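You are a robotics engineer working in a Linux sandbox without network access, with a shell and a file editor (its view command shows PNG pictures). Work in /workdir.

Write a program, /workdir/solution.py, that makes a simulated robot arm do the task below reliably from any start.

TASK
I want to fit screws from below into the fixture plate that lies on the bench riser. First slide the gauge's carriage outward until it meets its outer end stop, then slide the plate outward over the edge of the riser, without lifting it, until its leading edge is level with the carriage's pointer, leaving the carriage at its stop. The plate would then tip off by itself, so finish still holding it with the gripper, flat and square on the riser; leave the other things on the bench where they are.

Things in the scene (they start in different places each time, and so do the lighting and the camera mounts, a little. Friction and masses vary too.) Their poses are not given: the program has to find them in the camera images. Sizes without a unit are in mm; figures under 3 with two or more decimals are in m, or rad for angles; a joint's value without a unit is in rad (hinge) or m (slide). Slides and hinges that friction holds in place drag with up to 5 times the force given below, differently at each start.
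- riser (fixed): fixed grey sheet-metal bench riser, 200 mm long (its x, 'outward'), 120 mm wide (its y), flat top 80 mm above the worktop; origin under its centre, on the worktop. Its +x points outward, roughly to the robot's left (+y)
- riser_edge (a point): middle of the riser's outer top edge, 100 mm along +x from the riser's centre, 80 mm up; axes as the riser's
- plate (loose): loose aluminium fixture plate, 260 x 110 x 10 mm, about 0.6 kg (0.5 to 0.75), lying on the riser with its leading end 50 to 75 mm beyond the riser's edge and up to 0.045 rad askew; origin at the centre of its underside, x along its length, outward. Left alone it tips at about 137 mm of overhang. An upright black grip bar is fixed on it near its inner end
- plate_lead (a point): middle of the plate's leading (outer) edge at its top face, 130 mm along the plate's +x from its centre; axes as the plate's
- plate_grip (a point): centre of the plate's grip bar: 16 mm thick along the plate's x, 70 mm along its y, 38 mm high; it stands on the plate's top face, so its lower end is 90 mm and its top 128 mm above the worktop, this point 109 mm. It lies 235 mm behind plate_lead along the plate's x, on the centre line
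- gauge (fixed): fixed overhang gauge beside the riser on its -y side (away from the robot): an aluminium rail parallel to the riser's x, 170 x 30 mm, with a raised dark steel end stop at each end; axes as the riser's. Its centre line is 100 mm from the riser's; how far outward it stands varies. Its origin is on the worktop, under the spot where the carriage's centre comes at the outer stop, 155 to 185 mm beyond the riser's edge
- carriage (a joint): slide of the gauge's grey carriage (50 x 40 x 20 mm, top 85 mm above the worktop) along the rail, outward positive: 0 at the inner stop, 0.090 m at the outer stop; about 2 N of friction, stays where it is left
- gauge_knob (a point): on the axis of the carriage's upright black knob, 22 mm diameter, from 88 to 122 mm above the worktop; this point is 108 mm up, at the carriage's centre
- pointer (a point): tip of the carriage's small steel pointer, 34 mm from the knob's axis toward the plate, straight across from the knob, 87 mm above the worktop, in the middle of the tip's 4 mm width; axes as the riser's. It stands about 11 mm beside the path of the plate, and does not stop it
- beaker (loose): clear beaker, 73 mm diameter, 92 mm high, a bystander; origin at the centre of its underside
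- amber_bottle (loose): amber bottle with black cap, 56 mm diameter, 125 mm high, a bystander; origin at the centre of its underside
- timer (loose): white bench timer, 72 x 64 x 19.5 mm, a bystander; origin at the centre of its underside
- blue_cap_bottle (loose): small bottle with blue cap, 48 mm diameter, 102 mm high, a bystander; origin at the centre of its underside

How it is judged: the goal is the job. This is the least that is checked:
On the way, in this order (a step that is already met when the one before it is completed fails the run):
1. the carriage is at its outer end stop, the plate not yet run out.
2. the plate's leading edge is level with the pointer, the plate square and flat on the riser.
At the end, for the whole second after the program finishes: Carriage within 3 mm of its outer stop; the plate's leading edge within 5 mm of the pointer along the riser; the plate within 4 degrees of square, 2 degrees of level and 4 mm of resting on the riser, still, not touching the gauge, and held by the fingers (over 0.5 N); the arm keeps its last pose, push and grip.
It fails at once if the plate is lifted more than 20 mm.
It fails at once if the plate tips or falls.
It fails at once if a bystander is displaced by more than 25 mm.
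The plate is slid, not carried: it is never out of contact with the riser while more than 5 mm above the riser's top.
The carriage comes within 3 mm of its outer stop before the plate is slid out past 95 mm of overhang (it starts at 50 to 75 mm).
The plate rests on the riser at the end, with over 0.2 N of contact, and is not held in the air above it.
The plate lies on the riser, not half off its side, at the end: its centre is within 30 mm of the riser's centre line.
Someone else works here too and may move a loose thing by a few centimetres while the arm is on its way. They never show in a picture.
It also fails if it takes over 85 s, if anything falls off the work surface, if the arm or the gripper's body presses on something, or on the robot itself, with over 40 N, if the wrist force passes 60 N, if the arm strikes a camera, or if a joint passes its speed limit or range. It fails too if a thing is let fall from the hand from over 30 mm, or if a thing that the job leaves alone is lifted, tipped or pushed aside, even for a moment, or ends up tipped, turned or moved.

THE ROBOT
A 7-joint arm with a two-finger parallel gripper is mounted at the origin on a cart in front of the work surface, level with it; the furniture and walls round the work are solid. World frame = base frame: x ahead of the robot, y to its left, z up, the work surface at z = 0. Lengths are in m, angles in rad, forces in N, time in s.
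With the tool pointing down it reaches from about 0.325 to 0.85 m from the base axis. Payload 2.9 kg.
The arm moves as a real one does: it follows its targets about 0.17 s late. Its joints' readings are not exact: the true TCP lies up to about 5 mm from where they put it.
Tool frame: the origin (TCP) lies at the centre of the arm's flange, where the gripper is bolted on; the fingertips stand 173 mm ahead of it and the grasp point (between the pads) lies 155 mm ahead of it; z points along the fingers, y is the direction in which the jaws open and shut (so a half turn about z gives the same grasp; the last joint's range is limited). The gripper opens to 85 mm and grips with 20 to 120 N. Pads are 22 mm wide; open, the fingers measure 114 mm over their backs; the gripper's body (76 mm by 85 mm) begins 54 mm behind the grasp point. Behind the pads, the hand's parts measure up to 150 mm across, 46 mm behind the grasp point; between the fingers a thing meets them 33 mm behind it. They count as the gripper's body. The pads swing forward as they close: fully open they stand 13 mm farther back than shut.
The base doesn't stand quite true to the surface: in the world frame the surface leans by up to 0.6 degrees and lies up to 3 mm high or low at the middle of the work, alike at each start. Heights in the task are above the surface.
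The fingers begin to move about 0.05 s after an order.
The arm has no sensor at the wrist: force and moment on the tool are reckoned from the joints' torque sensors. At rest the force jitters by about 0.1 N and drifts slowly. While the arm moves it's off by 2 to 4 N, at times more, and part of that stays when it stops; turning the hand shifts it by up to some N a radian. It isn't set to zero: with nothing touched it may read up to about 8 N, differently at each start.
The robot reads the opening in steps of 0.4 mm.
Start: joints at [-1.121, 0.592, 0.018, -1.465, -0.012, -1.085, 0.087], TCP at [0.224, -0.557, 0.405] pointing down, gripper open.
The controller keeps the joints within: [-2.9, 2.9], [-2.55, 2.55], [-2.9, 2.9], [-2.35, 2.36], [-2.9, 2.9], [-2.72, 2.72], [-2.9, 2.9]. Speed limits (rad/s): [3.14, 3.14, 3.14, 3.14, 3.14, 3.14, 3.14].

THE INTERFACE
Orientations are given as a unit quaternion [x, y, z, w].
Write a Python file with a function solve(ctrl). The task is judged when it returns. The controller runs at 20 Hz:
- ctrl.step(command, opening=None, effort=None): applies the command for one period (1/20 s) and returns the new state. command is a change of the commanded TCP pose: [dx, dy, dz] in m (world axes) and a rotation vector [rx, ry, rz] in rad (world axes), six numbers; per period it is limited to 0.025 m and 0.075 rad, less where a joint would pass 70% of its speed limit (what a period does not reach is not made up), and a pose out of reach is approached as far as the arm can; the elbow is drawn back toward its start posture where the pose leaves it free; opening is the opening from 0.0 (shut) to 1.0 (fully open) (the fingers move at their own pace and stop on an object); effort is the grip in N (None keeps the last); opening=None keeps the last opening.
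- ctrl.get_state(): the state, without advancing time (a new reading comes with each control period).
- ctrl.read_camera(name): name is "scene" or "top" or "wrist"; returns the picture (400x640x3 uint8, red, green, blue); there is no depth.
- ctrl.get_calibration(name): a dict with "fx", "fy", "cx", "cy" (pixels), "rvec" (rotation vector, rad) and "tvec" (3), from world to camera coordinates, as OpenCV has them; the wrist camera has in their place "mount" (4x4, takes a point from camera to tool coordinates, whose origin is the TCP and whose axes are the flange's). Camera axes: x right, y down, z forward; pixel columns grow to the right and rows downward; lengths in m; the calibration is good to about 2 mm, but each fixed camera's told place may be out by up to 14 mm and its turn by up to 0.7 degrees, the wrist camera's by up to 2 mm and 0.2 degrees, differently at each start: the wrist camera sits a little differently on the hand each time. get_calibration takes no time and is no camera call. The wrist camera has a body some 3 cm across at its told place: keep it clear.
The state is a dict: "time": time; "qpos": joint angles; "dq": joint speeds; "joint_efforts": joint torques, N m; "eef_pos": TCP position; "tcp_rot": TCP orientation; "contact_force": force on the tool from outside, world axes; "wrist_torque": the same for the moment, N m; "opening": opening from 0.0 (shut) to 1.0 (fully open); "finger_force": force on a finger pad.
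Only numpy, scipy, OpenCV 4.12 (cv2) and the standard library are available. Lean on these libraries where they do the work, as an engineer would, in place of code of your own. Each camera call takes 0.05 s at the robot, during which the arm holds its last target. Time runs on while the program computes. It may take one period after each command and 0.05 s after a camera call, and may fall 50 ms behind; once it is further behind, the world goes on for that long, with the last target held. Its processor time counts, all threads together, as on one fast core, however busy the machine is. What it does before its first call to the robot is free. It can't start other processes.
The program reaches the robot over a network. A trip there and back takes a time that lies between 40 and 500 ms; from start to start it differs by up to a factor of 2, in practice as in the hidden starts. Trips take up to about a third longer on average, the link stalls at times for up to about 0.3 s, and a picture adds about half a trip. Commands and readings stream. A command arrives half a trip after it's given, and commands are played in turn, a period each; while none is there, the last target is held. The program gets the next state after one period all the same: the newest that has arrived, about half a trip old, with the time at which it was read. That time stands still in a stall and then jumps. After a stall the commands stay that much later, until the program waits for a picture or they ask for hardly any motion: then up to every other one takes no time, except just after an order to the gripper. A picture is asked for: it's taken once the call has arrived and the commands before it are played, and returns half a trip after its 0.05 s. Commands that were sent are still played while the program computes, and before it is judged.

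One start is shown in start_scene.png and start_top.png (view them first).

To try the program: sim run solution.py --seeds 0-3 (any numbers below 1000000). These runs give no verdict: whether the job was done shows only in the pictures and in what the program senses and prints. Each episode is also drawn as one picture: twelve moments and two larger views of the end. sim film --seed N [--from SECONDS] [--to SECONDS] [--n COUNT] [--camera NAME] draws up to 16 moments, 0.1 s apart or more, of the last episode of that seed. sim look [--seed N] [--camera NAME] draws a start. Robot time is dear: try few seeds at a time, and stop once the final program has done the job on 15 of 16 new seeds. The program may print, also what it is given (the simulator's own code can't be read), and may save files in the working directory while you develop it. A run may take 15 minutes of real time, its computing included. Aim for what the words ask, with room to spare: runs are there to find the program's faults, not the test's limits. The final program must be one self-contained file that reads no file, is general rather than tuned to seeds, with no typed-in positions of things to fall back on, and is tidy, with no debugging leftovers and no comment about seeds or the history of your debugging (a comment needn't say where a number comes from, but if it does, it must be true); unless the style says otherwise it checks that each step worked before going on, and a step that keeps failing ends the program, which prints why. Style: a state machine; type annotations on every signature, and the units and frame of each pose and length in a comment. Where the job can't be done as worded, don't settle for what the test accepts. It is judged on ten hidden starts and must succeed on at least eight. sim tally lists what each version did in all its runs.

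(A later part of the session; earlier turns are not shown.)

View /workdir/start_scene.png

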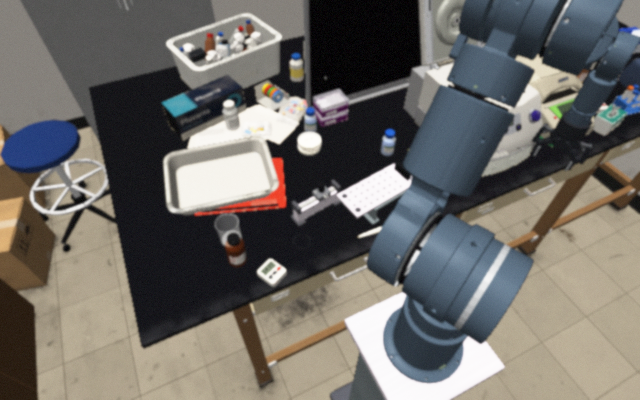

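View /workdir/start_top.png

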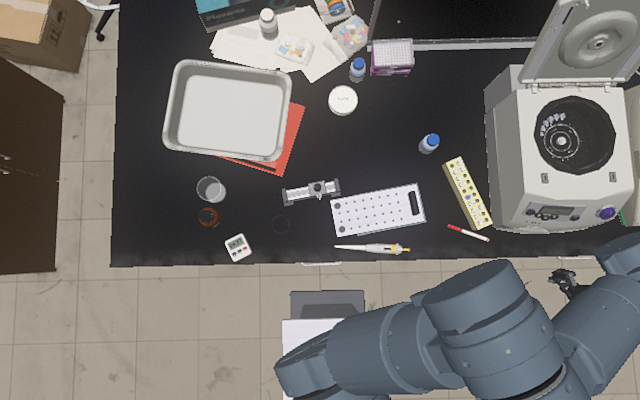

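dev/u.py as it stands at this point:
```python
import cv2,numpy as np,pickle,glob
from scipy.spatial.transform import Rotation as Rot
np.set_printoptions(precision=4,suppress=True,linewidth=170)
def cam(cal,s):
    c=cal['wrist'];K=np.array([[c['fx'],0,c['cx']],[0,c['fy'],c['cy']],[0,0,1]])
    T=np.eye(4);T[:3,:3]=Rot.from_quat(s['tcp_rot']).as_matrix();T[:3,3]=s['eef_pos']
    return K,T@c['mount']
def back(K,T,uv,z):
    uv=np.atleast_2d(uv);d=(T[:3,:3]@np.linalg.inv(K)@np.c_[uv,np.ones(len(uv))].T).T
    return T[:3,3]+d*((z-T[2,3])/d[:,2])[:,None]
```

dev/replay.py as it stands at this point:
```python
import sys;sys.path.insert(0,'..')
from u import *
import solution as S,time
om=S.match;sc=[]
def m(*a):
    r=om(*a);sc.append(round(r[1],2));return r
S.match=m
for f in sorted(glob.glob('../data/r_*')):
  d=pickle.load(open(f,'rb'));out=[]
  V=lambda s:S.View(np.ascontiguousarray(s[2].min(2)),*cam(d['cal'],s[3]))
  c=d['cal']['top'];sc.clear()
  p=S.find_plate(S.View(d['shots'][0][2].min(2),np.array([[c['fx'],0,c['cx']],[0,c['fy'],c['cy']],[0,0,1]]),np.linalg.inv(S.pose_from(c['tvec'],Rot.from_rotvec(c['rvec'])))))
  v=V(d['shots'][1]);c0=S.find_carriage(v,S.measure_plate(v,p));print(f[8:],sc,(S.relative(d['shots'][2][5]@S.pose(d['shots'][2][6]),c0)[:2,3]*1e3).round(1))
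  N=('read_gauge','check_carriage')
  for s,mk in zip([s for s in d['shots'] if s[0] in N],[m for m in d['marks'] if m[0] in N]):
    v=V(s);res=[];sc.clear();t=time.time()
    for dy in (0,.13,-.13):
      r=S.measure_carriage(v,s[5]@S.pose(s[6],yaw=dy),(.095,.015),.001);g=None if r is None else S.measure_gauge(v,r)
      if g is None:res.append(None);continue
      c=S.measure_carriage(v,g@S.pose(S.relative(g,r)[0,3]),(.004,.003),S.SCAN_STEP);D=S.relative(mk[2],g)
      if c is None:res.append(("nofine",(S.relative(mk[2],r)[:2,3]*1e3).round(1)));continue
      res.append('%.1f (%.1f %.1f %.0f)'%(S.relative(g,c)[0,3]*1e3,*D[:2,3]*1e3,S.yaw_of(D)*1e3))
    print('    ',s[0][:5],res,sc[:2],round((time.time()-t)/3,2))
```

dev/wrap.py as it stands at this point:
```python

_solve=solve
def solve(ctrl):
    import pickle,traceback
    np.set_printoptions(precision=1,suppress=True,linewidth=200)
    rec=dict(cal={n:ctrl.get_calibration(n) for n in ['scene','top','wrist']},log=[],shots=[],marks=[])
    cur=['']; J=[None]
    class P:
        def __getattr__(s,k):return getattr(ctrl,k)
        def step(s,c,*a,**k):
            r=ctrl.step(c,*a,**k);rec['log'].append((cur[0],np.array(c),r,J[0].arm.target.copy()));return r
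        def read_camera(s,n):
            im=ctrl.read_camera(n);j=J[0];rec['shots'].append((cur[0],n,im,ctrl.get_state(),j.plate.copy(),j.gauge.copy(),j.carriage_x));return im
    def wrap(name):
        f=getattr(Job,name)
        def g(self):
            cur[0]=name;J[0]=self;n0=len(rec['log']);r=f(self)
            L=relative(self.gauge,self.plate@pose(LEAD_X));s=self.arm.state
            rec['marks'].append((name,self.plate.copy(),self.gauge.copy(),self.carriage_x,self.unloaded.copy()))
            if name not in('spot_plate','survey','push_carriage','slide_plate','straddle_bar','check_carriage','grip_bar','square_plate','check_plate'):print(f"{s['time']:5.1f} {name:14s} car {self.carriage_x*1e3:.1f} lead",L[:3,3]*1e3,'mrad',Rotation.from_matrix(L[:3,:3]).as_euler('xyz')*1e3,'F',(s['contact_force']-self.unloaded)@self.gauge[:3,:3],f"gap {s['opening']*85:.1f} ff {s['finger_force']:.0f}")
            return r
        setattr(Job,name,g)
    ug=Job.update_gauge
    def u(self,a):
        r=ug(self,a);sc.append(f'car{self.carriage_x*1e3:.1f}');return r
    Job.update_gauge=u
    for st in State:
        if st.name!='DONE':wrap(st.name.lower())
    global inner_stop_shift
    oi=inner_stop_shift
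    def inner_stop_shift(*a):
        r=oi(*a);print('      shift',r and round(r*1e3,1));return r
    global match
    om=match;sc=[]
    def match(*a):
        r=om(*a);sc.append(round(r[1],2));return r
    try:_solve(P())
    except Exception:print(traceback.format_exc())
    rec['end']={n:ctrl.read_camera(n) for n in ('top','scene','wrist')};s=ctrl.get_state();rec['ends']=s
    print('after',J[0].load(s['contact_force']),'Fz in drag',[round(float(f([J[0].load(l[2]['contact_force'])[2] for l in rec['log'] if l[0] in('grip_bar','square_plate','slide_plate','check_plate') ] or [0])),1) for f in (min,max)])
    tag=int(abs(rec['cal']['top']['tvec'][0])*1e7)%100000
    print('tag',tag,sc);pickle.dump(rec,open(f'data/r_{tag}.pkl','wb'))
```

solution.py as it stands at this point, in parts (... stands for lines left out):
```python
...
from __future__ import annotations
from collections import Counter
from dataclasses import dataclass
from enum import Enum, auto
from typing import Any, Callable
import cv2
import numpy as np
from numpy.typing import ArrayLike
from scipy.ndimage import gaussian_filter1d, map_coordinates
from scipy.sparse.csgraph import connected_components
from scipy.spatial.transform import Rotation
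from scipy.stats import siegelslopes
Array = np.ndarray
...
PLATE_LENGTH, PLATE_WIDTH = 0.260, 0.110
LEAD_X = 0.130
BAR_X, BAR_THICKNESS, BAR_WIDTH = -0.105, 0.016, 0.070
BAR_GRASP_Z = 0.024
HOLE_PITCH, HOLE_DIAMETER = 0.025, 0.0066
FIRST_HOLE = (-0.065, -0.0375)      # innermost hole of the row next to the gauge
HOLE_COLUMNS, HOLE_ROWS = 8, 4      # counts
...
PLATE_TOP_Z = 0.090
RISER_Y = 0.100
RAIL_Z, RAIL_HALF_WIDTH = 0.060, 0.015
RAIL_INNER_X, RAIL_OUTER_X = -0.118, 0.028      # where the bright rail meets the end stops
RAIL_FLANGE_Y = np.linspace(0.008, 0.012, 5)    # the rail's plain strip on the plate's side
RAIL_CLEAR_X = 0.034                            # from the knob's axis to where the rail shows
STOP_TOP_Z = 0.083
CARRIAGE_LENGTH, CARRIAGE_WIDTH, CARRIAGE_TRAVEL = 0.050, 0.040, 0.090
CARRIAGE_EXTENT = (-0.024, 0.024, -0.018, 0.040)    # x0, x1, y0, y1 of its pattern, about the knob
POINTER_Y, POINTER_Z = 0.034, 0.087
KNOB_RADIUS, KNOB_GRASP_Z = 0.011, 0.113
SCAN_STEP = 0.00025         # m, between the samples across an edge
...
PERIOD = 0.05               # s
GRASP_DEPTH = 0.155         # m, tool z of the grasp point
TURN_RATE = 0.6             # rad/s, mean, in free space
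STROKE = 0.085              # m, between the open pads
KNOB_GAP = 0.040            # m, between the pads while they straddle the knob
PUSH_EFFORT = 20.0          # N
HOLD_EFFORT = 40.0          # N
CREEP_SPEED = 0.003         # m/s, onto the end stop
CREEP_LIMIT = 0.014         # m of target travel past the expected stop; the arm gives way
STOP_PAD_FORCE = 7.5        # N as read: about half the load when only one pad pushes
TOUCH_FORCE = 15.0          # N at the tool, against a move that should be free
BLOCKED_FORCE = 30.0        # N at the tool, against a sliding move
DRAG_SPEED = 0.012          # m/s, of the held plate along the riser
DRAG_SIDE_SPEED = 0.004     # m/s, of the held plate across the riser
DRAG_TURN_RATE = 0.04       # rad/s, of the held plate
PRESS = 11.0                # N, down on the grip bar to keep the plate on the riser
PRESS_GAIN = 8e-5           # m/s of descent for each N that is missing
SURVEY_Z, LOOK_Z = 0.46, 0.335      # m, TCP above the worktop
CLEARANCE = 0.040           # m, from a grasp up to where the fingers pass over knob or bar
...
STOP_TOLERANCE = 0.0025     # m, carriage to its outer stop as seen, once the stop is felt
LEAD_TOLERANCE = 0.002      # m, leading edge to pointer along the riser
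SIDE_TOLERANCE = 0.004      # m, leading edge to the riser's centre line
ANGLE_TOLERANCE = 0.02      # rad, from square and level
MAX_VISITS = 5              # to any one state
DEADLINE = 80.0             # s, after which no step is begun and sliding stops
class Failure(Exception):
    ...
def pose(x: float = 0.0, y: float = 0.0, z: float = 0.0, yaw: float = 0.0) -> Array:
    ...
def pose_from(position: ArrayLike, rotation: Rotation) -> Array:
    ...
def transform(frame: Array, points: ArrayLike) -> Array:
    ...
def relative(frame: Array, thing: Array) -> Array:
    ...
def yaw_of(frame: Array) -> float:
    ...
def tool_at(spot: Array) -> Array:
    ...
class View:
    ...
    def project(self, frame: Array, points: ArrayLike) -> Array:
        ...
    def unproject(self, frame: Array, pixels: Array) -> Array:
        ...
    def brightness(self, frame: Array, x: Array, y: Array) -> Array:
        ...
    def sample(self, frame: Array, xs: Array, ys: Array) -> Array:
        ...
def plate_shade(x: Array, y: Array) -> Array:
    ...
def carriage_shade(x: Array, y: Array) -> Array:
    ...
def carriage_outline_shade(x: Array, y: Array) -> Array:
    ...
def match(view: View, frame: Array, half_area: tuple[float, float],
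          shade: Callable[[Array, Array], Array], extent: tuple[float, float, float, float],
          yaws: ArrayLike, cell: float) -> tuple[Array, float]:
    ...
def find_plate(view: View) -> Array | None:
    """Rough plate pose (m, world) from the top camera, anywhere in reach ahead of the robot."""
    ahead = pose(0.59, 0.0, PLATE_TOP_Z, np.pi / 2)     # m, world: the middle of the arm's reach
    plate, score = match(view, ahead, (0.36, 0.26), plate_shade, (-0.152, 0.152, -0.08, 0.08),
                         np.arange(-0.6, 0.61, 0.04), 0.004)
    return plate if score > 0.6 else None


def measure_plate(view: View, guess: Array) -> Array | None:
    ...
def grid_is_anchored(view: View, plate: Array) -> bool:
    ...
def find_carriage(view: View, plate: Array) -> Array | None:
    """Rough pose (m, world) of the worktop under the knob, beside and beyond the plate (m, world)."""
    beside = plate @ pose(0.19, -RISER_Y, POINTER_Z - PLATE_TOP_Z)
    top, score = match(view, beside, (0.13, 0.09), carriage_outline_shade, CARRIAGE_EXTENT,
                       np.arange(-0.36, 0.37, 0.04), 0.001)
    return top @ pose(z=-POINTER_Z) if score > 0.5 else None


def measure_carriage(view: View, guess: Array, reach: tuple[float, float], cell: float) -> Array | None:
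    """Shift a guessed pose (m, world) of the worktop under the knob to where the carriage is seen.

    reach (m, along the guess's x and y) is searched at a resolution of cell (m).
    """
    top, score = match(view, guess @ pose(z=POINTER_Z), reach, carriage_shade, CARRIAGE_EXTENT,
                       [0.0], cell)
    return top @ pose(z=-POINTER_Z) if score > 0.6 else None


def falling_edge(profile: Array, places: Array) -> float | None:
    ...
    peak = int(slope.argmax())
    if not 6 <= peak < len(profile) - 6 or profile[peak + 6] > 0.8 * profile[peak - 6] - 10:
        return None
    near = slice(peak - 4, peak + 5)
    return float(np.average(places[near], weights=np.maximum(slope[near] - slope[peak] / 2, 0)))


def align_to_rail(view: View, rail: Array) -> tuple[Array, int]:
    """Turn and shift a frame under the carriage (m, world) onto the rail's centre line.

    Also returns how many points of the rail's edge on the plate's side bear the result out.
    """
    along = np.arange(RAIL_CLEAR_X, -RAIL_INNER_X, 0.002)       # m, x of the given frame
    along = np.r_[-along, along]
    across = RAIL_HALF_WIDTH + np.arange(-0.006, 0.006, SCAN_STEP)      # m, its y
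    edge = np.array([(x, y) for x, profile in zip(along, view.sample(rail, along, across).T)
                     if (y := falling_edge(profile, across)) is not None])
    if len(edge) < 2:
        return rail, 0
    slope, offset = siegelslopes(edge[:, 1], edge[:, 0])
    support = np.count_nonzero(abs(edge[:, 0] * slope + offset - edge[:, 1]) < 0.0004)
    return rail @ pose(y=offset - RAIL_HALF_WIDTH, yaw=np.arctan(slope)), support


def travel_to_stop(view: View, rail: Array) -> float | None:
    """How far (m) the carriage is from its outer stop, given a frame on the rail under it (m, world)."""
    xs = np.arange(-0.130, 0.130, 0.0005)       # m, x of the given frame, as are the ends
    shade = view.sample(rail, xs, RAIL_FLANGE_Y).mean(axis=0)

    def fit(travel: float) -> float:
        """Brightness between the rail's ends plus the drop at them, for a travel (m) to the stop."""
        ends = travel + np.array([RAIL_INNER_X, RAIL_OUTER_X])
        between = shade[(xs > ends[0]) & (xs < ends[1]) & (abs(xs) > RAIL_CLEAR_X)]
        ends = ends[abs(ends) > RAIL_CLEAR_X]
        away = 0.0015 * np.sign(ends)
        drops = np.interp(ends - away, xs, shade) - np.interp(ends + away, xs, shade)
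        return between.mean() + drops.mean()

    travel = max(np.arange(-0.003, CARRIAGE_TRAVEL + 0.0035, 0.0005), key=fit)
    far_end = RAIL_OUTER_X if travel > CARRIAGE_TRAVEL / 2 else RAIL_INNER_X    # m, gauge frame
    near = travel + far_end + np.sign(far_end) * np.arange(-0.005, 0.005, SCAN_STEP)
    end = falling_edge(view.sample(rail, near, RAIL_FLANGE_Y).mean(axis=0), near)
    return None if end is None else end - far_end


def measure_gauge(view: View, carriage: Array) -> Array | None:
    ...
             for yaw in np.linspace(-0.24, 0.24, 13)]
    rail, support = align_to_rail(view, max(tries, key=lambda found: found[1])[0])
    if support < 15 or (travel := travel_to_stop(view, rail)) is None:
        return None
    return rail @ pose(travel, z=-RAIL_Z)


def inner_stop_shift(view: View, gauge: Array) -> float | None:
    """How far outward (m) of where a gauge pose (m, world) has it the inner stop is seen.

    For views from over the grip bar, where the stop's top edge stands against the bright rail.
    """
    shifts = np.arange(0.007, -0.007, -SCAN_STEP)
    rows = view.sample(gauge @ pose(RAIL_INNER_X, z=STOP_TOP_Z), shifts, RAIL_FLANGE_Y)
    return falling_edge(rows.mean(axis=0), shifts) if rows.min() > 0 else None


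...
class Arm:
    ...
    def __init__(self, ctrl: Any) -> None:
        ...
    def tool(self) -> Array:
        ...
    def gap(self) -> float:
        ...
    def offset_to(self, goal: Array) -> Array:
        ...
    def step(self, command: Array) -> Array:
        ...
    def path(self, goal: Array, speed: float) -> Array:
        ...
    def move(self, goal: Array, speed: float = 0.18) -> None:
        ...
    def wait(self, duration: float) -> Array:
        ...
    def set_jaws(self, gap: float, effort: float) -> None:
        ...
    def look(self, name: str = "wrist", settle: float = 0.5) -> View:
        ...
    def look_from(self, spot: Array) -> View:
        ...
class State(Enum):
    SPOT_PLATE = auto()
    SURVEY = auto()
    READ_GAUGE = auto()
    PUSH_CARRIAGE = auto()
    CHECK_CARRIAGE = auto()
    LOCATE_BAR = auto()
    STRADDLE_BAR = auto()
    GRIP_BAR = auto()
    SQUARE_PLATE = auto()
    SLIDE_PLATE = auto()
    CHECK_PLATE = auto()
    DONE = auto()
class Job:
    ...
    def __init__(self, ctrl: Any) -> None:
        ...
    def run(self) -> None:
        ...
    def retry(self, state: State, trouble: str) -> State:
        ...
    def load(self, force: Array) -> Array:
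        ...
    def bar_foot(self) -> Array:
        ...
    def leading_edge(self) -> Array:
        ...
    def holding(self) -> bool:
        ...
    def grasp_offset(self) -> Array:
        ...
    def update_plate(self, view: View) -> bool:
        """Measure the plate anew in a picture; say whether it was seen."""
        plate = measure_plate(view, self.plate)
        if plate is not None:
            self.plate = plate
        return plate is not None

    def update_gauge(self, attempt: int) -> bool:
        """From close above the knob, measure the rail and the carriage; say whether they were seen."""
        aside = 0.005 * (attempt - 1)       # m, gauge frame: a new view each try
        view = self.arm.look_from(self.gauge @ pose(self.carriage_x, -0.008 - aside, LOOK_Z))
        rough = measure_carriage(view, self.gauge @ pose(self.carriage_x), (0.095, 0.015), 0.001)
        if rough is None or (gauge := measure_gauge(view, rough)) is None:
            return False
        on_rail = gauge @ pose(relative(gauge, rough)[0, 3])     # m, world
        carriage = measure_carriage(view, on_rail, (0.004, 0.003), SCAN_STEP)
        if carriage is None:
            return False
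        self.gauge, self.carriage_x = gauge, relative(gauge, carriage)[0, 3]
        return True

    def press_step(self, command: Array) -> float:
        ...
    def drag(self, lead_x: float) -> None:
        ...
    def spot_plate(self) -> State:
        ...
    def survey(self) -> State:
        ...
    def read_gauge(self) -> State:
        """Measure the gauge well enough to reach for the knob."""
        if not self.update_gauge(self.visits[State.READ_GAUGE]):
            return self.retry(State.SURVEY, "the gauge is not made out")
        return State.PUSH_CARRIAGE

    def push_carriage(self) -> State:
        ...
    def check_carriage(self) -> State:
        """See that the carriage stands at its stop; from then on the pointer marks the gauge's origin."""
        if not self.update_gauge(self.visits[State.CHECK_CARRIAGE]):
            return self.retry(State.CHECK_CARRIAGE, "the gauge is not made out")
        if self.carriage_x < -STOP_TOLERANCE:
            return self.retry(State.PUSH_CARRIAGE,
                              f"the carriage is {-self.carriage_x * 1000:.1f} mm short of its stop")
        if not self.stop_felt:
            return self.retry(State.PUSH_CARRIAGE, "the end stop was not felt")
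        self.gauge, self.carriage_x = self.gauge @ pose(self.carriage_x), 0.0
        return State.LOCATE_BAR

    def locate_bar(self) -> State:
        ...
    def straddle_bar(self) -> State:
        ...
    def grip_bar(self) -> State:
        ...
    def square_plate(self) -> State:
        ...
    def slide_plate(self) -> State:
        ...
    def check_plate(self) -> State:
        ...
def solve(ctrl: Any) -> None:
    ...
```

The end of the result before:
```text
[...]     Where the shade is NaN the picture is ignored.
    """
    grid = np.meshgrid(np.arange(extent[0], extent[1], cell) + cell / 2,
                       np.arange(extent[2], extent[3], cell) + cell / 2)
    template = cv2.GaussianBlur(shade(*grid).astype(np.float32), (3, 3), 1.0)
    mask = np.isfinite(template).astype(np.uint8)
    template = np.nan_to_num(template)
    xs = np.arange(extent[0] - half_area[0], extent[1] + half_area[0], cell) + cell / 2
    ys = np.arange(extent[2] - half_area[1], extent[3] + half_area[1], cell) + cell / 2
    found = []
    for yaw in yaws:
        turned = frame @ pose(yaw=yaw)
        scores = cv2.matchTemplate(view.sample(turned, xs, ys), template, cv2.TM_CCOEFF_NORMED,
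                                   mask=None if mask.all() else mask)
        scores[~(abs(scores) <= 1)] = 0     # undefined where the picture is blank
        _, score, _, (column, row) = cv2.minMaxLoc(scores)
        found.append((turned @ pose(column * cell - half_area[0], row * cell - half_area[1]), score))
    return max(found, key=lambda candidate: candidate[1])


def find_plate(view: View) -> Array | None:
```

```bash
cd /workdir/dev; cat > t2.py <<'E'
import sys;sys.path.insert(0,'..')
from u import *
import solution as S
ims=[]
for t in (98123,7699,61319):
  d=pickle.load(open(f'../data/r_{t}.pkl','rb'));s=[s for s in d['shots'] if s[0]=='check_carriage'][0];G=[m for m in d['marks'] if m[0]=='check_carriage'][0][2]
  v=S.View(np.ascontiguousarray(s[2].min(2)),*cam(d['cal'],s[3]));ims.append(s[2][:200,:,::-1])
  al=np.arange(.034,.118,.002);al=np.r_[-al,al];ac=.015+np.arange(-.006,.006,.00025)
  print(t,[(round(x*1e3),round(y*1e3,1)) for x,p in zip(al,v.sample(G@S.pose(z=.06),al,ac).T) if (y:=S.falling_edge(p,ac))])
  print([(round(S.yaw_of(S.relative(G,r))*1e3),n) for r,n in [S.align_to_rail(v,G@S.pose(z=.06,yaw=y)) for y in np.linspace(-.24,.24,13)]])
cv2.imwrite('m.png',cv2.resize(np.vstack(ims),None,fx=1.6,fy=1.6))
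E
python3 t2.py
```

View /workdir/dev/m.png

```text
98123 [(-34, 15.0), (-36, 15.0), (-38, 15.0), (-40, 15.0), (-42, 15.0), (-44, 15.0), (-46, 15.0), (-48, 15.0), (-50, 15.0), (-52, 15.0), (-54, 15.0), (-56, 15.0), (-58, 15.0), (-60, 15.0), (-62, 15.0), (-64, 15.0), (-66, 15.0), (-68, 15.0), (-70, 15.0), (-72, 15.0), (-74, 15.0), (-76, 15.0), (-78, 15.0), (-80, 15.0), (-82, 15.0), (-84, 15.1), (-86, 15.0), (-88, 14.9), (-90, 14.9), (-92, 14.9), (-94, 14.9), (-96, 14.9), (-98, 14.9), (-100, 14.9), (-102, 14.9), (-104, 14.9), (-106, 14.9), (-108, 14.9), (-110, 14.9), (-112, 15.0), (-114, 15.1), (-116, 15.1), (46, 10.4), (48, 10.4), (50, 10.4), (80, 11.7), (82, 10.9), (84, 10.4), (86, 10.4)]
[(-240, 0), (-58, np.int64(3)), (-101, np.int64(8)), (-55, np.int64(24)), (-50, np.int64(42)), (-19, np.int64(14)), (-1, np.int64(42)), (0, np.int64(40)), (11, np.int64(12)), (-172, np.int64(3)), (-15, np.int64(7)), (-10, np.int64(6)), (-3, np.int64(5))]
7699 [(-34, 14.9), (-36, 14.9), (-38, 14.9), (-40, 15.0), (-42, 15.0), (-44, 15.0), (-46, 15.0), (-48, 15.0), (-50, 15.0), (-52, 15.0), (-54, 15.0), (-56, 15.0), (-58, 15.1), (-60, 15.1), (-62, 15.1), (-64, 15.1), (-66, 15.1), (-68, 15.1), (-70, 15.1), (-72, 15.1), (-74, 15.1), (-76, 15.0), (-78, 15.0), (-80, 15.0), (-82, 15.0), (-84, 15.0), (-86, 15.0), (-88, 14.9), (-90, 14.9), (-92, 14.9), (-94, 14.9), (-96, 14.9), (-98, 14.9), (-100, 15.0), (-102, 15.0), (-104, 15.0), (-106, 15.0), (-108, 15.0), (-110, 15.0), (-112, 15.1), (-114, 15.2), (-116, 15.2), (44, 14.7), (46, 15.1), (48, 15.1), (50, 14.6), (52, 14.6), (54, 14.6), (56, 14.3), (58, 14.1), (60, 13.8), (62, 13.8), (64, 13.6), (66, 13.3), (68, 12.9), (70, 12.9), (72, 13.0), (74, 12.4), (76, 12.3), (78, 12.3), (80, 12.4), (82, 11.8), (84, 11.7), (86, 11.6), (88, 11.8), (90, 11.7), (92, 11.9), (94, 11.3), (96, 11.4), (98, 11.3), (100, 11.1), (102, 10.9), (104, 10.7), (106, 10.7), (108, 10.5)]
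[(41, np.int64(2)), (-200, 0), (-24, np.int64(2)), (-52, np.int64(3)), (-44, np.int64(27)), (-6, np.int64(46)), (-6, np.int64(46)), (-3, np.int64(43)), (-1, np.int64(15)), (-240, np.int64(10)), (-260, np.int64(10)), (-269, np.int64(10)), (-249, np.int64(8))]
61319 [(-34, 15.0), (-36, 15.0), (-38, 15.0), (-40, 15.0), (-42, 15.0), (-44, 15.0), (-46, 15.0), (-48, 15.0), (-50, 15.0), (-52, 15.0), (-54, 15.1), (-56, 15.1), (-58, 15.1), (-60, 15.1), (-62, 15.1), (-64, 15.1), (-66, 15.1), (-68, 15.1), (-70, 15.1), (-72, 15.1), (-74, 15.1), (-76, 15.1), (-78, 15.0), (-80, 15.0), (-82, 15.0), (-84, 15.0), (-86, 15.0), (-88, 14.9), (-90, 14.9), (-92, 14.9), (-94, 14.9), (-96, 14.9), (-98, 14.9), (-100, 14.9), (-102, 15.0), (-104, 15.0), (-106, 15.0), (-108, 15.0), (-110, 15.0), (-112, 15.1), (-114, 15.2), (-116, 15.1), (50, 13.5), (52, 13.3), (54, 16.0), (58, 17.0), (60, 18.5), (62, 18.7), (66, 19.0), (68, 19.2)]
[(-240, 0), (-200, 0), (-160, 0), (-13, np.int64(3)), (-37, np.int64(7)), (0, np.int64(42)), (1, np.int64(42)), (10, np.int64(31)), (34, np.int64(25)), (98, np.int64(9)), (160, 0), (200, 0), (240, 0)]
```

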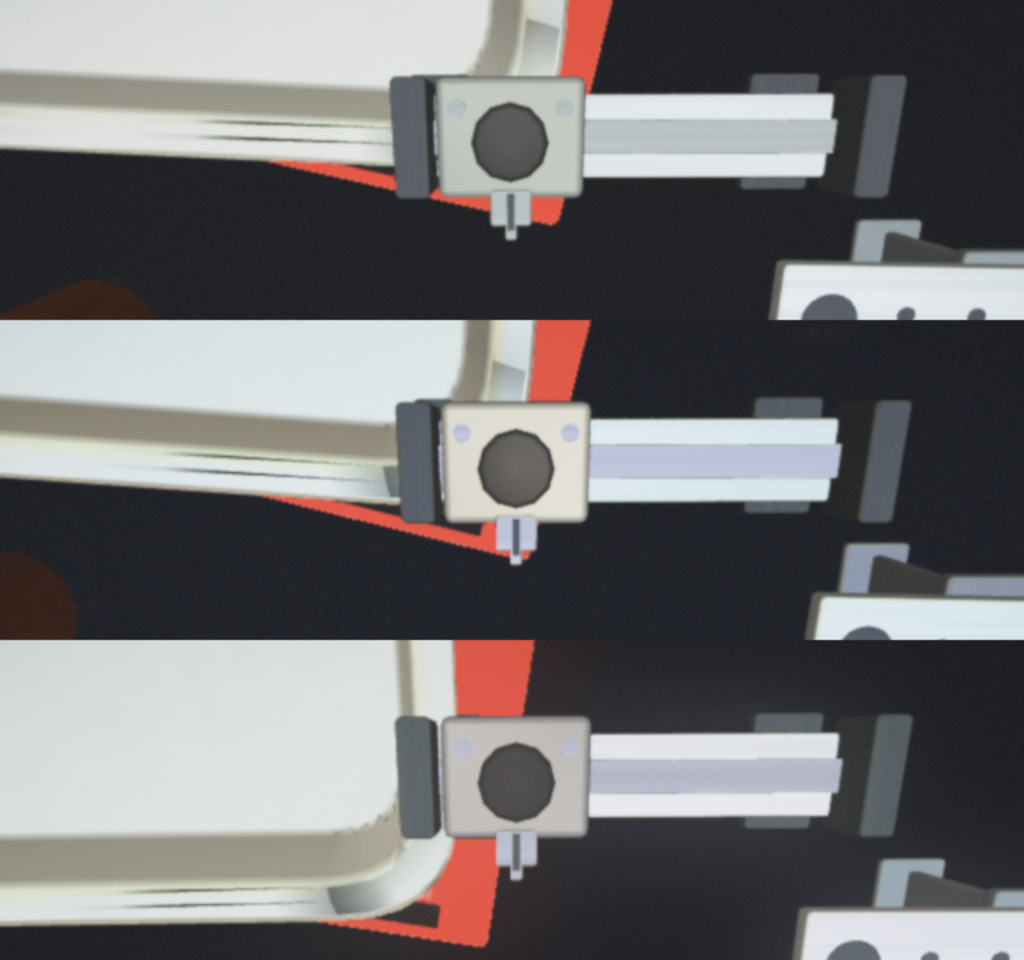

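```bash
cd /workdir; python3 - <<'E'
s=open('solution.py').read()
def between(a,b,new):
    global s
    i=s.index(a);j=s.index(b,i);s=s[:i]+new+s[j:]
def rep(a,b):
    global s
    assert a in s,a
    s=s.replace(a,b)
between("def align_to_rail","    across = RAIL_HALF",'''def align_to_rail(view: View, rail: Array, travel: float) -> tuple[Array, int]:
    """Turn and shift a frame under the carriage (m, world) onto the rail's centre line.

    travel (m, from the carriage to the outer stop) says where the rail is to be scanned.
    Also returns how many points of the rail's edge on the plate's side bear the result out.
    """
    along = travel + np.arange(RAIL_INNER_X + 0.003, RAIL_OUTER_X - 0.002, 0.002)   # m, its x
    along = along[abs(along) > RAIL_CLEAR_X]
''')
rep('''def travel_to_stop(view: View, rail: Array) -> float | None:
    """How far (m) the carriage is from its outer stop, given a frame on the rail under it (m, world)."""
''','''def rough_travel(view: View, rail: Array, most: float) -> float:
    """Travel (m, up to most) to the outer stop, from a frame on the rail under the knob (m, world)."""
''')
between("    travel = max(np.arange(-0.003","def inner_stop_shift",'''    return max(np.arange(-0.003, most + 0.0035, 0.001), key=fit)


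def measure_gauge(view: View, carriage: Array, most: float) -> Array | None:
    """Gauge pose (m, world) from the bright rail on either side of the carriage (m, world).

    most (m, along the rail) is how far from its outer stop the carriage can be.
    """
    def align(frame: Array) -> tuple[Array, int]:
        """Fit the rail's ends, then its edge, from a frame under the carriage (m, world)."""
        return align_to_rail(view, frame, rough_travel(view, frame, most))

    tries = [align(carriage @ pose(z=RAIL_Z, yaw=yaw)) for yaw in np.linspace(-0.24, 0.24, 17)]
    rail, support = align(max(tries, key=lambda found: found[1])[0])
    if support < 15:
        return None
    travel = rough_travel(view, rail, most)
    far_end = RAIL_OUTER_X if travel > CARRIAGE_TRAVEL / 2 else RAIL_INNER_X    # m, gauge frame
    near = travel + far_end + np.sign(far_end) * np.arange(-0.005, 0.005, SCAN_STEP)
    end = falling_edge(view.sample(rail, near, RAIL_FLANGE_Y).mean(axis=0), near)
    return None if end is None else rail @ pose(end - far_end, z=-RAIL_Z)


''')
rep('''    def update_gauge(self, attempt: int) -> bool:
        """From close above the knob, measure the rail and the carriage; say whether they were seen."""
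''','''    def update_gauge(self, attempt: int, most: float) -> bool:
        """From close above the knob, measure the rail and the carriage; say whether they were seen.

        most (m, along the rail) is how far from its outer stop the carriage can be.
        """
''')
rep("(0.095, 0.015), 0.001)","(0.012, 0.012), 0.001)")
rep("measure_gauge(view, rough))","measure_gauge(view, rough, most))")
rep("self.visits[State.READ_GAUGE])","self.visits[State.READ_GAUGE], CARRIAGE_TRAVEL)")
rep('''self.visits[State.CHECK_CARRIAGE]):
            return self.retry(State.CHECK_CARRIAGE, "the gauge is not made out")''','''self.visits[State.CHECK_CARRIAGE], 0.012):
            return self.retry(State.CHECK_CARRIAGE if self.stop_felt else State.SURVEY,
                              "the carriage is not seen near its stop")''')
rep("if score > 0.6 else None\n\n\ndef falling","if score > 0.5 else None\n\n\ndef falling")
open('solution.py','w').write(s)
r=open('dev/replay.py').read()
r=r.replace("(.095,.015)","(.012,.012)").replace("S.measure_gauge(v,r)","S.measure_gauge(v,r,.09 if s[0]=='read_gauge' else .012)")
open('dev/replay.py','w').write(r)
w=open('dev/wrap.py').read().replace("def u(self,a):","def u(self,*a):").replace("ug(self,a)","ug(self,*a)")
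open('dev/wrap.py','w').write(w)
E
cd dev; python3 replay.py
```

```text
r_43026.pkl [0.92, 0.85] [-0.  0.]
     read_ ['-62.0 (0.0 -0.0 0)', '-62.0 (0.0 -0.0 -0)', '-62.0 (0.0 -0.0 -0)'] [0.78, 0.78] 0.08
     check ['0.9 (-2.4 1.6 0)', '0.8 (-2.4 1.6 0)', '0.7 (-2.4 1.5 0)'] [0.8, 0.77] 0.05
     check ['0.7 (-3.0 1.5 -0)', '0.8 (-3.0 1.4 -1)', '0.8 (-3.0 1.5 -0)'] [0.79, 0.75] 0.05
     check ['0.7 (-2.2 1.4 -1)', '0.8 (-2.2 1.4 -1)', '0.8 (-2.2 1.5 -0)'] [0.76, 0.74] 0.05
     check ['0.7 (-2.2 1.3 -1)', '0.8 (-2.2 1.3 -1)', '0.8 (-2.2 1.3 -2)'] [0.75, 0.73] 0.05
     check ['0.7 (-2.2 1.3 -3)', '0.8 (-2.2 1.3 -3)', '0.7 (-2.2 1.3 -3)'] [0.73, 0.71] 0.05
r_50806.pkl [0.91, 0.85] [-0.  0.]
     read_ ['-51.3 (-0.0 -0.0 0)', '-51.3 (-0.0 -0.0 -0)', '-51.4 (-0.0 -0.0 -0)'] [0.85, 0.82] 0.09
     check ['0.5 (-0.5 -0.0 -0)', '0.6 (-0.5 -0.0 -0)', '0.6 (-0.5 -0.0 0)'] [0.85, 0.82] 0.05
r_56523.pkl [0.91, 0.9] [0. 0.]
     read_ ['-89.3 (0.0 -0.0 -0)', '-89.3 (0.0 0.0 -0)', '-89.4 (0.0 0.0 -0)'] [0.83, 0.8] 0.09
     check ['0.8 (-0.8 0.0 -0)', '0.8 (-0.8 -0.0 -0)', '0.8 (-0.8 0.0 0)'] [0.83, 0.8] 0.05
r_56840.pkl [0.93, 0.93] [ 0. -0.]
     read_ ['-75.1 (0.0 0.0 1)', '-74.9 (-0.0 0.0 1)', '-74.9 (-0.0 0.0 1)'] [0.87, 0.84] 0.08
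r_6120.pkl [0.91, 0.89] [0. 0.]
     read_ ['-70.4 (0.0 0.0 0)', '-70.5 (0.0 0.0 1)', '-70.7 (-0.0 -0.0 -0)'] [0.81, 0.77] 0.08
     check ['0.6 (-0.6 0.0 0)', '0.7 (-0.6 0.0 0)', '0.8 (-0.6 0.0 0)'] [0.8, 0.76] 0.05
r_61319.pkl [0.93, 0.9] [-0.  0.]
     read_ ['-71.7 (0.0 -0.0 0)', '-71.9 (0.0 -0.0 0)', '-71.8 (0.0 -0.0 0)'] [0.82, 0.8] 0.09
     check ['0.9 (-0.7 -0.0 -0)', '0.9 (-0.7 -0.0 -0)', '0.8 (-0.7 0.0 0)'] [0.83, 0.8] 0.05
r_63996.pkl [0.92, 0.86] [0. 0.]
     read_ ['-89.4 (-0.0 0.0 0)', '-89.4 (-0.0 0.0 0)', '-89.5 (-0.0 0.0 0)'] [0.79, 0.77] 0.09
     check ['0.7 (-0.8 0.0 0)', '0.7 (-0.8 0.0 0)', '0.8 (-0.8 0.0 1)'] [0.8, 0.77] 0.05
r_7699.pkl [0.93, 0.87] [0. 0.]
     read_ ['-71.1 (0.0 -0.0 0)', '-71.1 (0.0 -0.0 0)', '-71.2 (-0.0 0.0 0)'] [0.75, 0.74] 0.09
     check ['0.8 (-0.8 -0.0 -0)', '0.8 (-0.8 -0.0 -0)', '0.7 (-0.8 0.0 0)'] [0.77, 0.73] 0.05
r_83589.pkl [0.92, 0.86] [-0.  0.]
     read_ ['-82.1 (0.0 -0.0 0)', '-82.1 (0.0 -0.0 0)', '-82.0 (0.0 -0.0 -0)'] [0.78, 0.78] 0.09
     check ['0.9 (-0.9 0.0 0)', '0.9 (-0.9 0.0 -0)', '0.9 (-0.9 0.0 0)'] [0.8, 0.77] 0.05
r_88504.pkl [0.93, 0.88] [0. 0.]
     read_ ['-64.0 (0.0 -0.0 -0)', '-64.0 (-0.0 -0.1 -1)', '-64.0 (-0.0 -0.1 -1)'] [0.86, 0.82] 0.09
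     check ['0.8 (-0.8 0.0 0)', '0.9 (-0.8 0.0 0)', '0.7 (-0.8 -0.0 -0)'] [0.86, 0.82] 0.05
r_96260.pkl [0.91, 0.9] [-0.  0.]
     read_ ['-70.5 (0.0 -0.0 -0)', '-70.5 (0.0 0.0 -0)', '-70.6 (0.0 -0.0 -0)'] [0.84, 0.82] 0.09
r_98123.pkl [0.92, 0.89] [0. 0.]
     read_ ['-78.1 (-0.0 -0.0 -0)', '-78.2 (-0.0 0.0 0)', '-78.2 (-0.0 -0.0 -0)'] [0.77, 0.77] 0.08
     check ['0.7 (-0.7 0.0 0)', '0.6 (-0.7 -0.0 -0)', '0.6 (-0.7 -0.0 -0)'] [0.8, 0.76] 0.05
```

```bash
cd /workdir; md5sum solution.py; sim run solution.py --seeds 100; sim run solution.py --seeds 200-204
```

```text
388a225bcf751f3fc97ce2c8481e6097  solution.py
seed 100: ran (46.78 s, 0.41 s of it while the program computed)
  peaks (forces smoothed over 0.04 s; joint_speed as a share of its limit): {'wrist_N': 21.41, 'joint_speed': 0.14}
  printed:
    Done, holding the plate: leading edge -1.2 mm from the pointer, -2.5 mm off centre, 0.0 deg off square, 0.2 deg off level, pressed down with 11 N
seed 100 drawn, picture: /workdir/pics/film_29_100.png
1 run
seed 200: ran (52.13 s, 0.31 s of it while the program computed)
  peaks (forces smoothed over 0.04 s; joint_speed as a share of its limit): {'wrist_N': 27.3, 'joint_speed': 0.14}
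  printed:
    Back to SLIDE_PLATE: leading edge -2.2 mm from the pointer, -2.6 mm off centre, 0.2 deg off square, 0.1 deg off level, pressed down with 12 N
    Done, holding the plate: leading edge +1.0 mm from the pointer, -0.5 mm off centre, 0.0 deg off square, 0.1 deg off level, pressed down with 10 N
seed 201: ran (47.52 s, 0.41 s of it while the program computed)
  peaks (forces smoothed over 0.04 s; joint_speed as a share of its limit): {'wrist_N': 28.97, 'joint_speed': 0.14}
  printed:
    Back to SLIDE_PLATE: leading edge -2.6 mm from the pointer, -2.5 mm off centre, 0.0 deg off square, 0.2 deg off level, pressed down with 11 N
    Done, holding the plate: leading edge +0.5 mm from the pointer, -1.0 mm off centre, 0.1 deg off square, 0.2 deg off level, pressed down with 10 N
seed 202: ran (47.28 s, 0.38 s of it while the program computed)
  peaks (forces smoothed over 0.04 s; joint_speed as a share of its limit): {'wrist_N': 31.91, 'joint_speed': 0.15}
  printed:
    Back to SLIDE_PLATE: leading edge -3.1 mm from the pointer, -1.9 mm off centre, 0.2 deg off square, 0.1 deg off level, pressed down with 11 N
    Done, holding the plate: leading edge +0.4 mm from the pointer, -0.6 mm off centre, 0.0 deg off square, 0.1 deg off level, pressed down with 8 N
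seed 203: ran (44.53 s, 0.4 s of it while the program computed)
  peaks (forces smoothed over 0.04 s; joint_speed as a share of its limit): {'wrist_N': 25.42, 'joint_speed': 0.14}
  printed:
    Done, holding the plate: leading edge -1.5 mm from the pointer, -1.2 mm off centre, 0.0 deg off square, 0.1 deg off level, pressed down with 11 N
seed 204: ran (41.13 s, 0.36 s of it while the program computed)
  peaks (forces smoothed over 0.04 s; joint_speed as a share of its limit): {'wrist_N': 18.01, 'joint_speed': 0.14}
  printed:
    Done, holding the plate: leading edge -1.5 mm from the pointer, -3.7 mm off centre, 0.0 deg off square, 0.1 deg off level, pressed down with 14 N
seed 200 drawn, picture: /workdir/pics/film_34_200.png
seed 201 drawn, picture: /workdir/pics/film_34_201.png
seed 202 drawn, picture: /workdir/pics/film_34_202.png
seed 203 drawn, picture: /workdir/pics/film_34_203.png
seed 204 drawn, picture: /workdir/pics/film_34_204.png
5 run
```

```bash
cd /workdir; sim run solution.py --seeds 205-210 | grep -v drawn
```

```text
seed 205: ran (49.6 s, 0.34 s of it while the program computed)
  peaks (forces smoothed over 0.04 s; joint_speed as a share of its limit): {'wrist_N': 27.81, 'joint_speed': 0.14}
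  printed:
    Back to SLIDE_PLATE: leading edge -2.3 mm from the pointer, -2.2 mm off centre, 0.1 deg off square, 0.1 deg off level, pressed down with 10 N
    Done, holding the plate: leading edge +0.9 mm from the pointer, -1.1 mm off centre, 0.1 deg off square, 0.1 deg off level, pressed down with 10 N
seed 206: ran (45.98 s, 0.28 s of it while the program computed)
  peaks (forces smoothed over 0.04 s; joint_speed as a share of its limit): {'wrist_N': 28.38, 'joint_speed': 0.14}
  printed:
    Done, holding the plate: leading edge -1.8 mm from the pointer, -2.0 mm off centre, 0.0 deg off square, 0.3 deg off level, pressed down with 11 N
seed 207: ran (47.67 s, 0.39 s of it while the program computed)
  peaks (forces smoothed over 0.04 s; joint_speed as a share of its limit): {'wrist_N': 33.31, 'joint_speed': 0.15}
  printed:
    Back to SLIDE_PLATE: leading edge -2.6 mm from the pointer, -1.7 mm off centre, 0.2 deg off square, 0.2 deg off level, pressed down with 11 N
    Done, holding the plate: leading edge +0.4 mm from the pointer, -0.5 mm off centre, 0.0 deg off square, 0.2 deg off level, pressed down with 10 N
seed 208: ran (50.33 s, 0.34 s of it while the program computed)
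  peaks (forces smoothed over 0.04 s; joint_speed as a share of its limit): {'wrist_N': 32.32, 'joint_speed': 0.15}
  printed:
    Back to SLIDE_PLATE: leading edge -2.4 mm from the pointer, -2.7 mm off centre, 0.1 deg off square, 0.2 deg off level, pressed down with 11 N
    Done, holding the plate: leading edge +0.8 mm from the pointer, -0.4 mm off centre, 0.1 deg off square, 0.2 deg off level, pressed down with 10 N
seed 209: ran (49.35 s, 0.36 s of it while the program computed)
  peaks (forces smoothed over 0.04 s; joint_speed as a share of its limit): {'wrist_N': 26.7, 'joint_speed': 0.15}
  printed:
    Done, holding the plate: leading edge -1.8 mm from the pointer, -3.3 mm off centre, 0.0 deg off square, 0.1 deg off level, pressed down with 12 N
seed 210: ran (46.36 s, 0.39 s of it while the program computed)
  peaks (forces smoothed over 0.04 s; joint_speed as a share of its limit): {'wrist_N': 31.45, 'joint_speed': 0.14}
  printed:
    Back to SLIDE_PLATE: leading edge -2.2 mm from the pointer, -1.9 mm off centre, 0.0 deg off square, 0.1 deg off level, pressed down with 10 N
    Done, holding the plate: leading edge +0.1 mm from the pointer, -0.8 mm off centre, 0.0 deg off square, 0.1 deg off level, pressed down with 10 N
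6 run
```

```bash
cd /workdir; md5sum solution.py; ls pics | grep -E '_21[1-5]\.png' || sim run solution.py --seeds 211-215 | grep -v drawn
python3 - <<'E'
import cv2,glob,numpy as np
t=[]
for s in range(200,216):
    im=cv2.imread(sorted(glob.glob(f'pics/film_*_{s}.png'))[-1])[780:1000,740:1080]
    im=cv2.resize(im,None,fx=1.45,fy=1.45,interpolation=cv2.INTER_CUBIC);cv2.putText(im,str(s),(430,20),0,.7,(0,255,0),2);t.append(im)
cv2.imwrite('dev/m.png',np.vstack([np.hstack(t[i:i+4]) for i in range(0,16,4)]))
E
sim tally
```

View /workdir/dev/m.png

```text
388a225bcf751f3fc97ce2c8481e6097  solution.py
seed 211: ran (48.42 s, 0.38 s of it while the program computed)
  peaks (forces smoothed over 0.04 s; joint_speed as a share of its limit): {'wrist_N': 35.34, 'joint_speed': 0.14}
  printed:
    Back to SLIDE_PLATE: leading edge -5.2 mm from the pointer, +1.1 mm off centre, 0.2 deg off square, 0.2 deg off level, pressed down with 8 N
    Done, holding the plate: leading edge +0.1 mm from the pointer, +0.7 mm off centre, 0.0 deg off square, 0.2 deg off level, pressed down with 11 N
seed 212: ran (46.3 s, 0.38 s of it while the program computed)
  peaks (forces smoothed over 0.04 s; joint_speed as a share of its limit): {'wrist_N': 34.49, 'joint_speed': 0.15}
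  printed:
    Back to SLIDE_PLATE: leading edge -2.6 mm from the pointer, +0.7 mm off centre, 0.2 deg off square, 0.1 deg off level, pressed down with 11 N
    Done, holding the plate: leading edge +0.4 mm from the pointer, +0.1 mm off centre, 0.1 deg off square, 0.2 deg off level, pressed down with 8 N
seed 213: ran (48.92 s, 0.29 s of it while the program computed)
  peaks (forces smoothed over 0.04 s; joint_speed as a share of its limit): {'wrist_N': 30.33, 'joint_speed': 0.15}
  printed:
    Back to SLIDE_PLATE: leading edge -2.4 mm from the pointer, -3.4 mm off centre, 0.1 deg off square, 0.0 deg off level, pressed down with 10 N
    Done, holding the plate: leading edge +0.7 mm from the pointer, -1.2 mm off centre, 0.1 deg off square, 0.1 deg off level, pressed down with 9 N
seed 214: ran (45.76 s, 0.32 s of it while the program computed)
  peaks (forces smoothed over 0.04 s; joint_speed as a share of its limit): {'wrist_N': 30.61, 'joint_speed': 0.16}
  printed:
    Back to SLIDE_PLATE: leading edge -3.5 mm from the pointer, -0.4 mm off centre, 0.4 deg off square, 0.1 deg off level, pressed down with 8 N
    Done, holding the plate: leading edge -0.0 mm from the pointer, +0.1 mm off centre, 0.0 deg off square, 0.1 deg off level, pressed down with 8 N
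seed 215: ran (48.09 s, 0.35 s of it while the program computed)
  peaks (forces smoothed over 0.04 s; joint_speed as a share of its limit): {'wrist_N': 37.03, 'joint_speed': 0.14}
  printed:
    Back to SLIDE_PLATE: leading edge -2.4 mm from the pointer, +0.4 mm off centre, 0.2 deg off square, 0.1 deg off level, pressed down with 9 N
    Done, holding the plate: leading edge +0.3 mm from the pointer, +0.5 mm off centre, 0.1 deg off square, 0.1 deg off level, pressed down with 7 N
5 run
versions 1-1: 1 runs
version 2, dev/p1.py: 3 runs, on seeds 0-2; peak wrist force 1 N, highest fall 0 mm, largest shift of a thing to be left alone 0 mm
version 3, dev/rec.py: 1 runs, on seeds 1; peak wrist force 19 N, highest fall 0 mm, largest shift of a thing to be left alone 0 mm
version 4, dev/rec.py: 1 runs, on seeds 0; peak wrist force 13 N, highest fall 0 mm, largest shift of a thing to be left alone 0 mm
version 5, dev/rec.py: 2 runs, on seeds 3-4; peak wrist force 42 N, highest fall 0 mm, largest shift of a thing to be left alone 0 mm
version 6, dev/rec.py: 4 runs, on seeds 3-6; peak wrist force 38 N, highest fall 0 mm, largest shift of a thing to be left alone 0 mm
version 7, dev/rec.py: 5 runs, on seeds 6-10; peak wrist force 44 N, highest fall 0 mm, largest shift of a thing to be left alone 0 mm
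version 8, dev/rec.py: 3 runs, on seeds 0,6,9; peak wrist force 34 N, highest fall 0 mm, largest shift of a thing to be left alone 0 mm
version 9, dev/rec.py: 1 runs, on seeds 9; peak wrist force 35 N, highest fall 0 mm, largest shift of a thing to be left alone 0 mm
version 10, dev/staged.py: 2 runs, on seeds 1-2; peak wrist force 37 N, highest fall 0 mm, largest shift of a thing to be left alone 0 mm
version 11, solution.py: 4 runs, on seeds 100-103; peak wrist force 38 N, highest fall 0 mm, largest shift of a thing to be left alone 0 mm
version 12, dev/rec.py: 1 runs, on seeds 100; peak wrist force 17 N, highest fall 0 mm, largest shift of a thing to be left alone 0 mm
version 13, solution.py as it stands: 17 runs, on seeds 100,200-215; peak wrist force 37 N, highest fall 0 mm, largest shift of a thing to be left alone 0 mm
```

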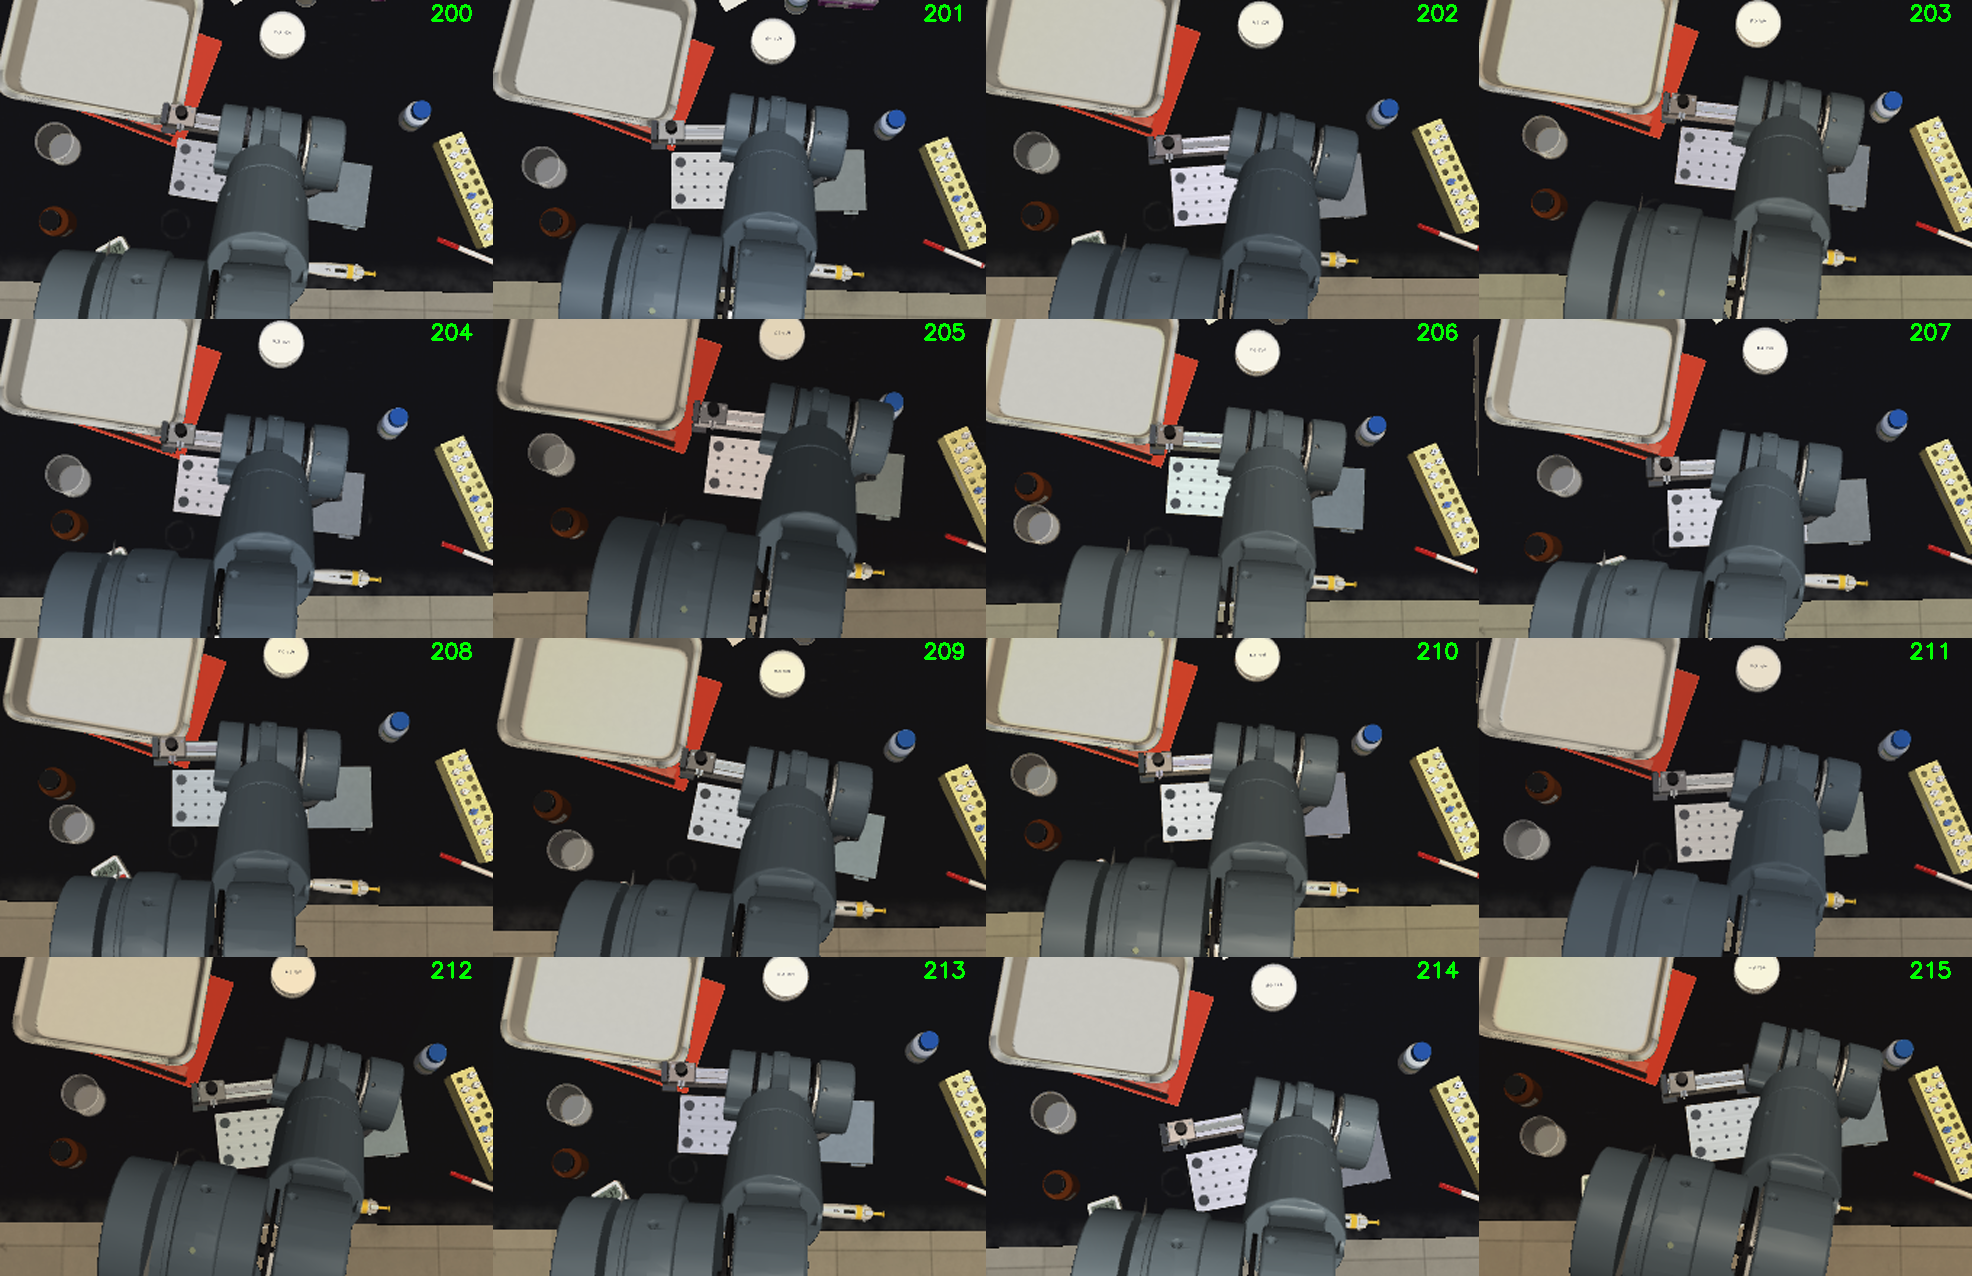

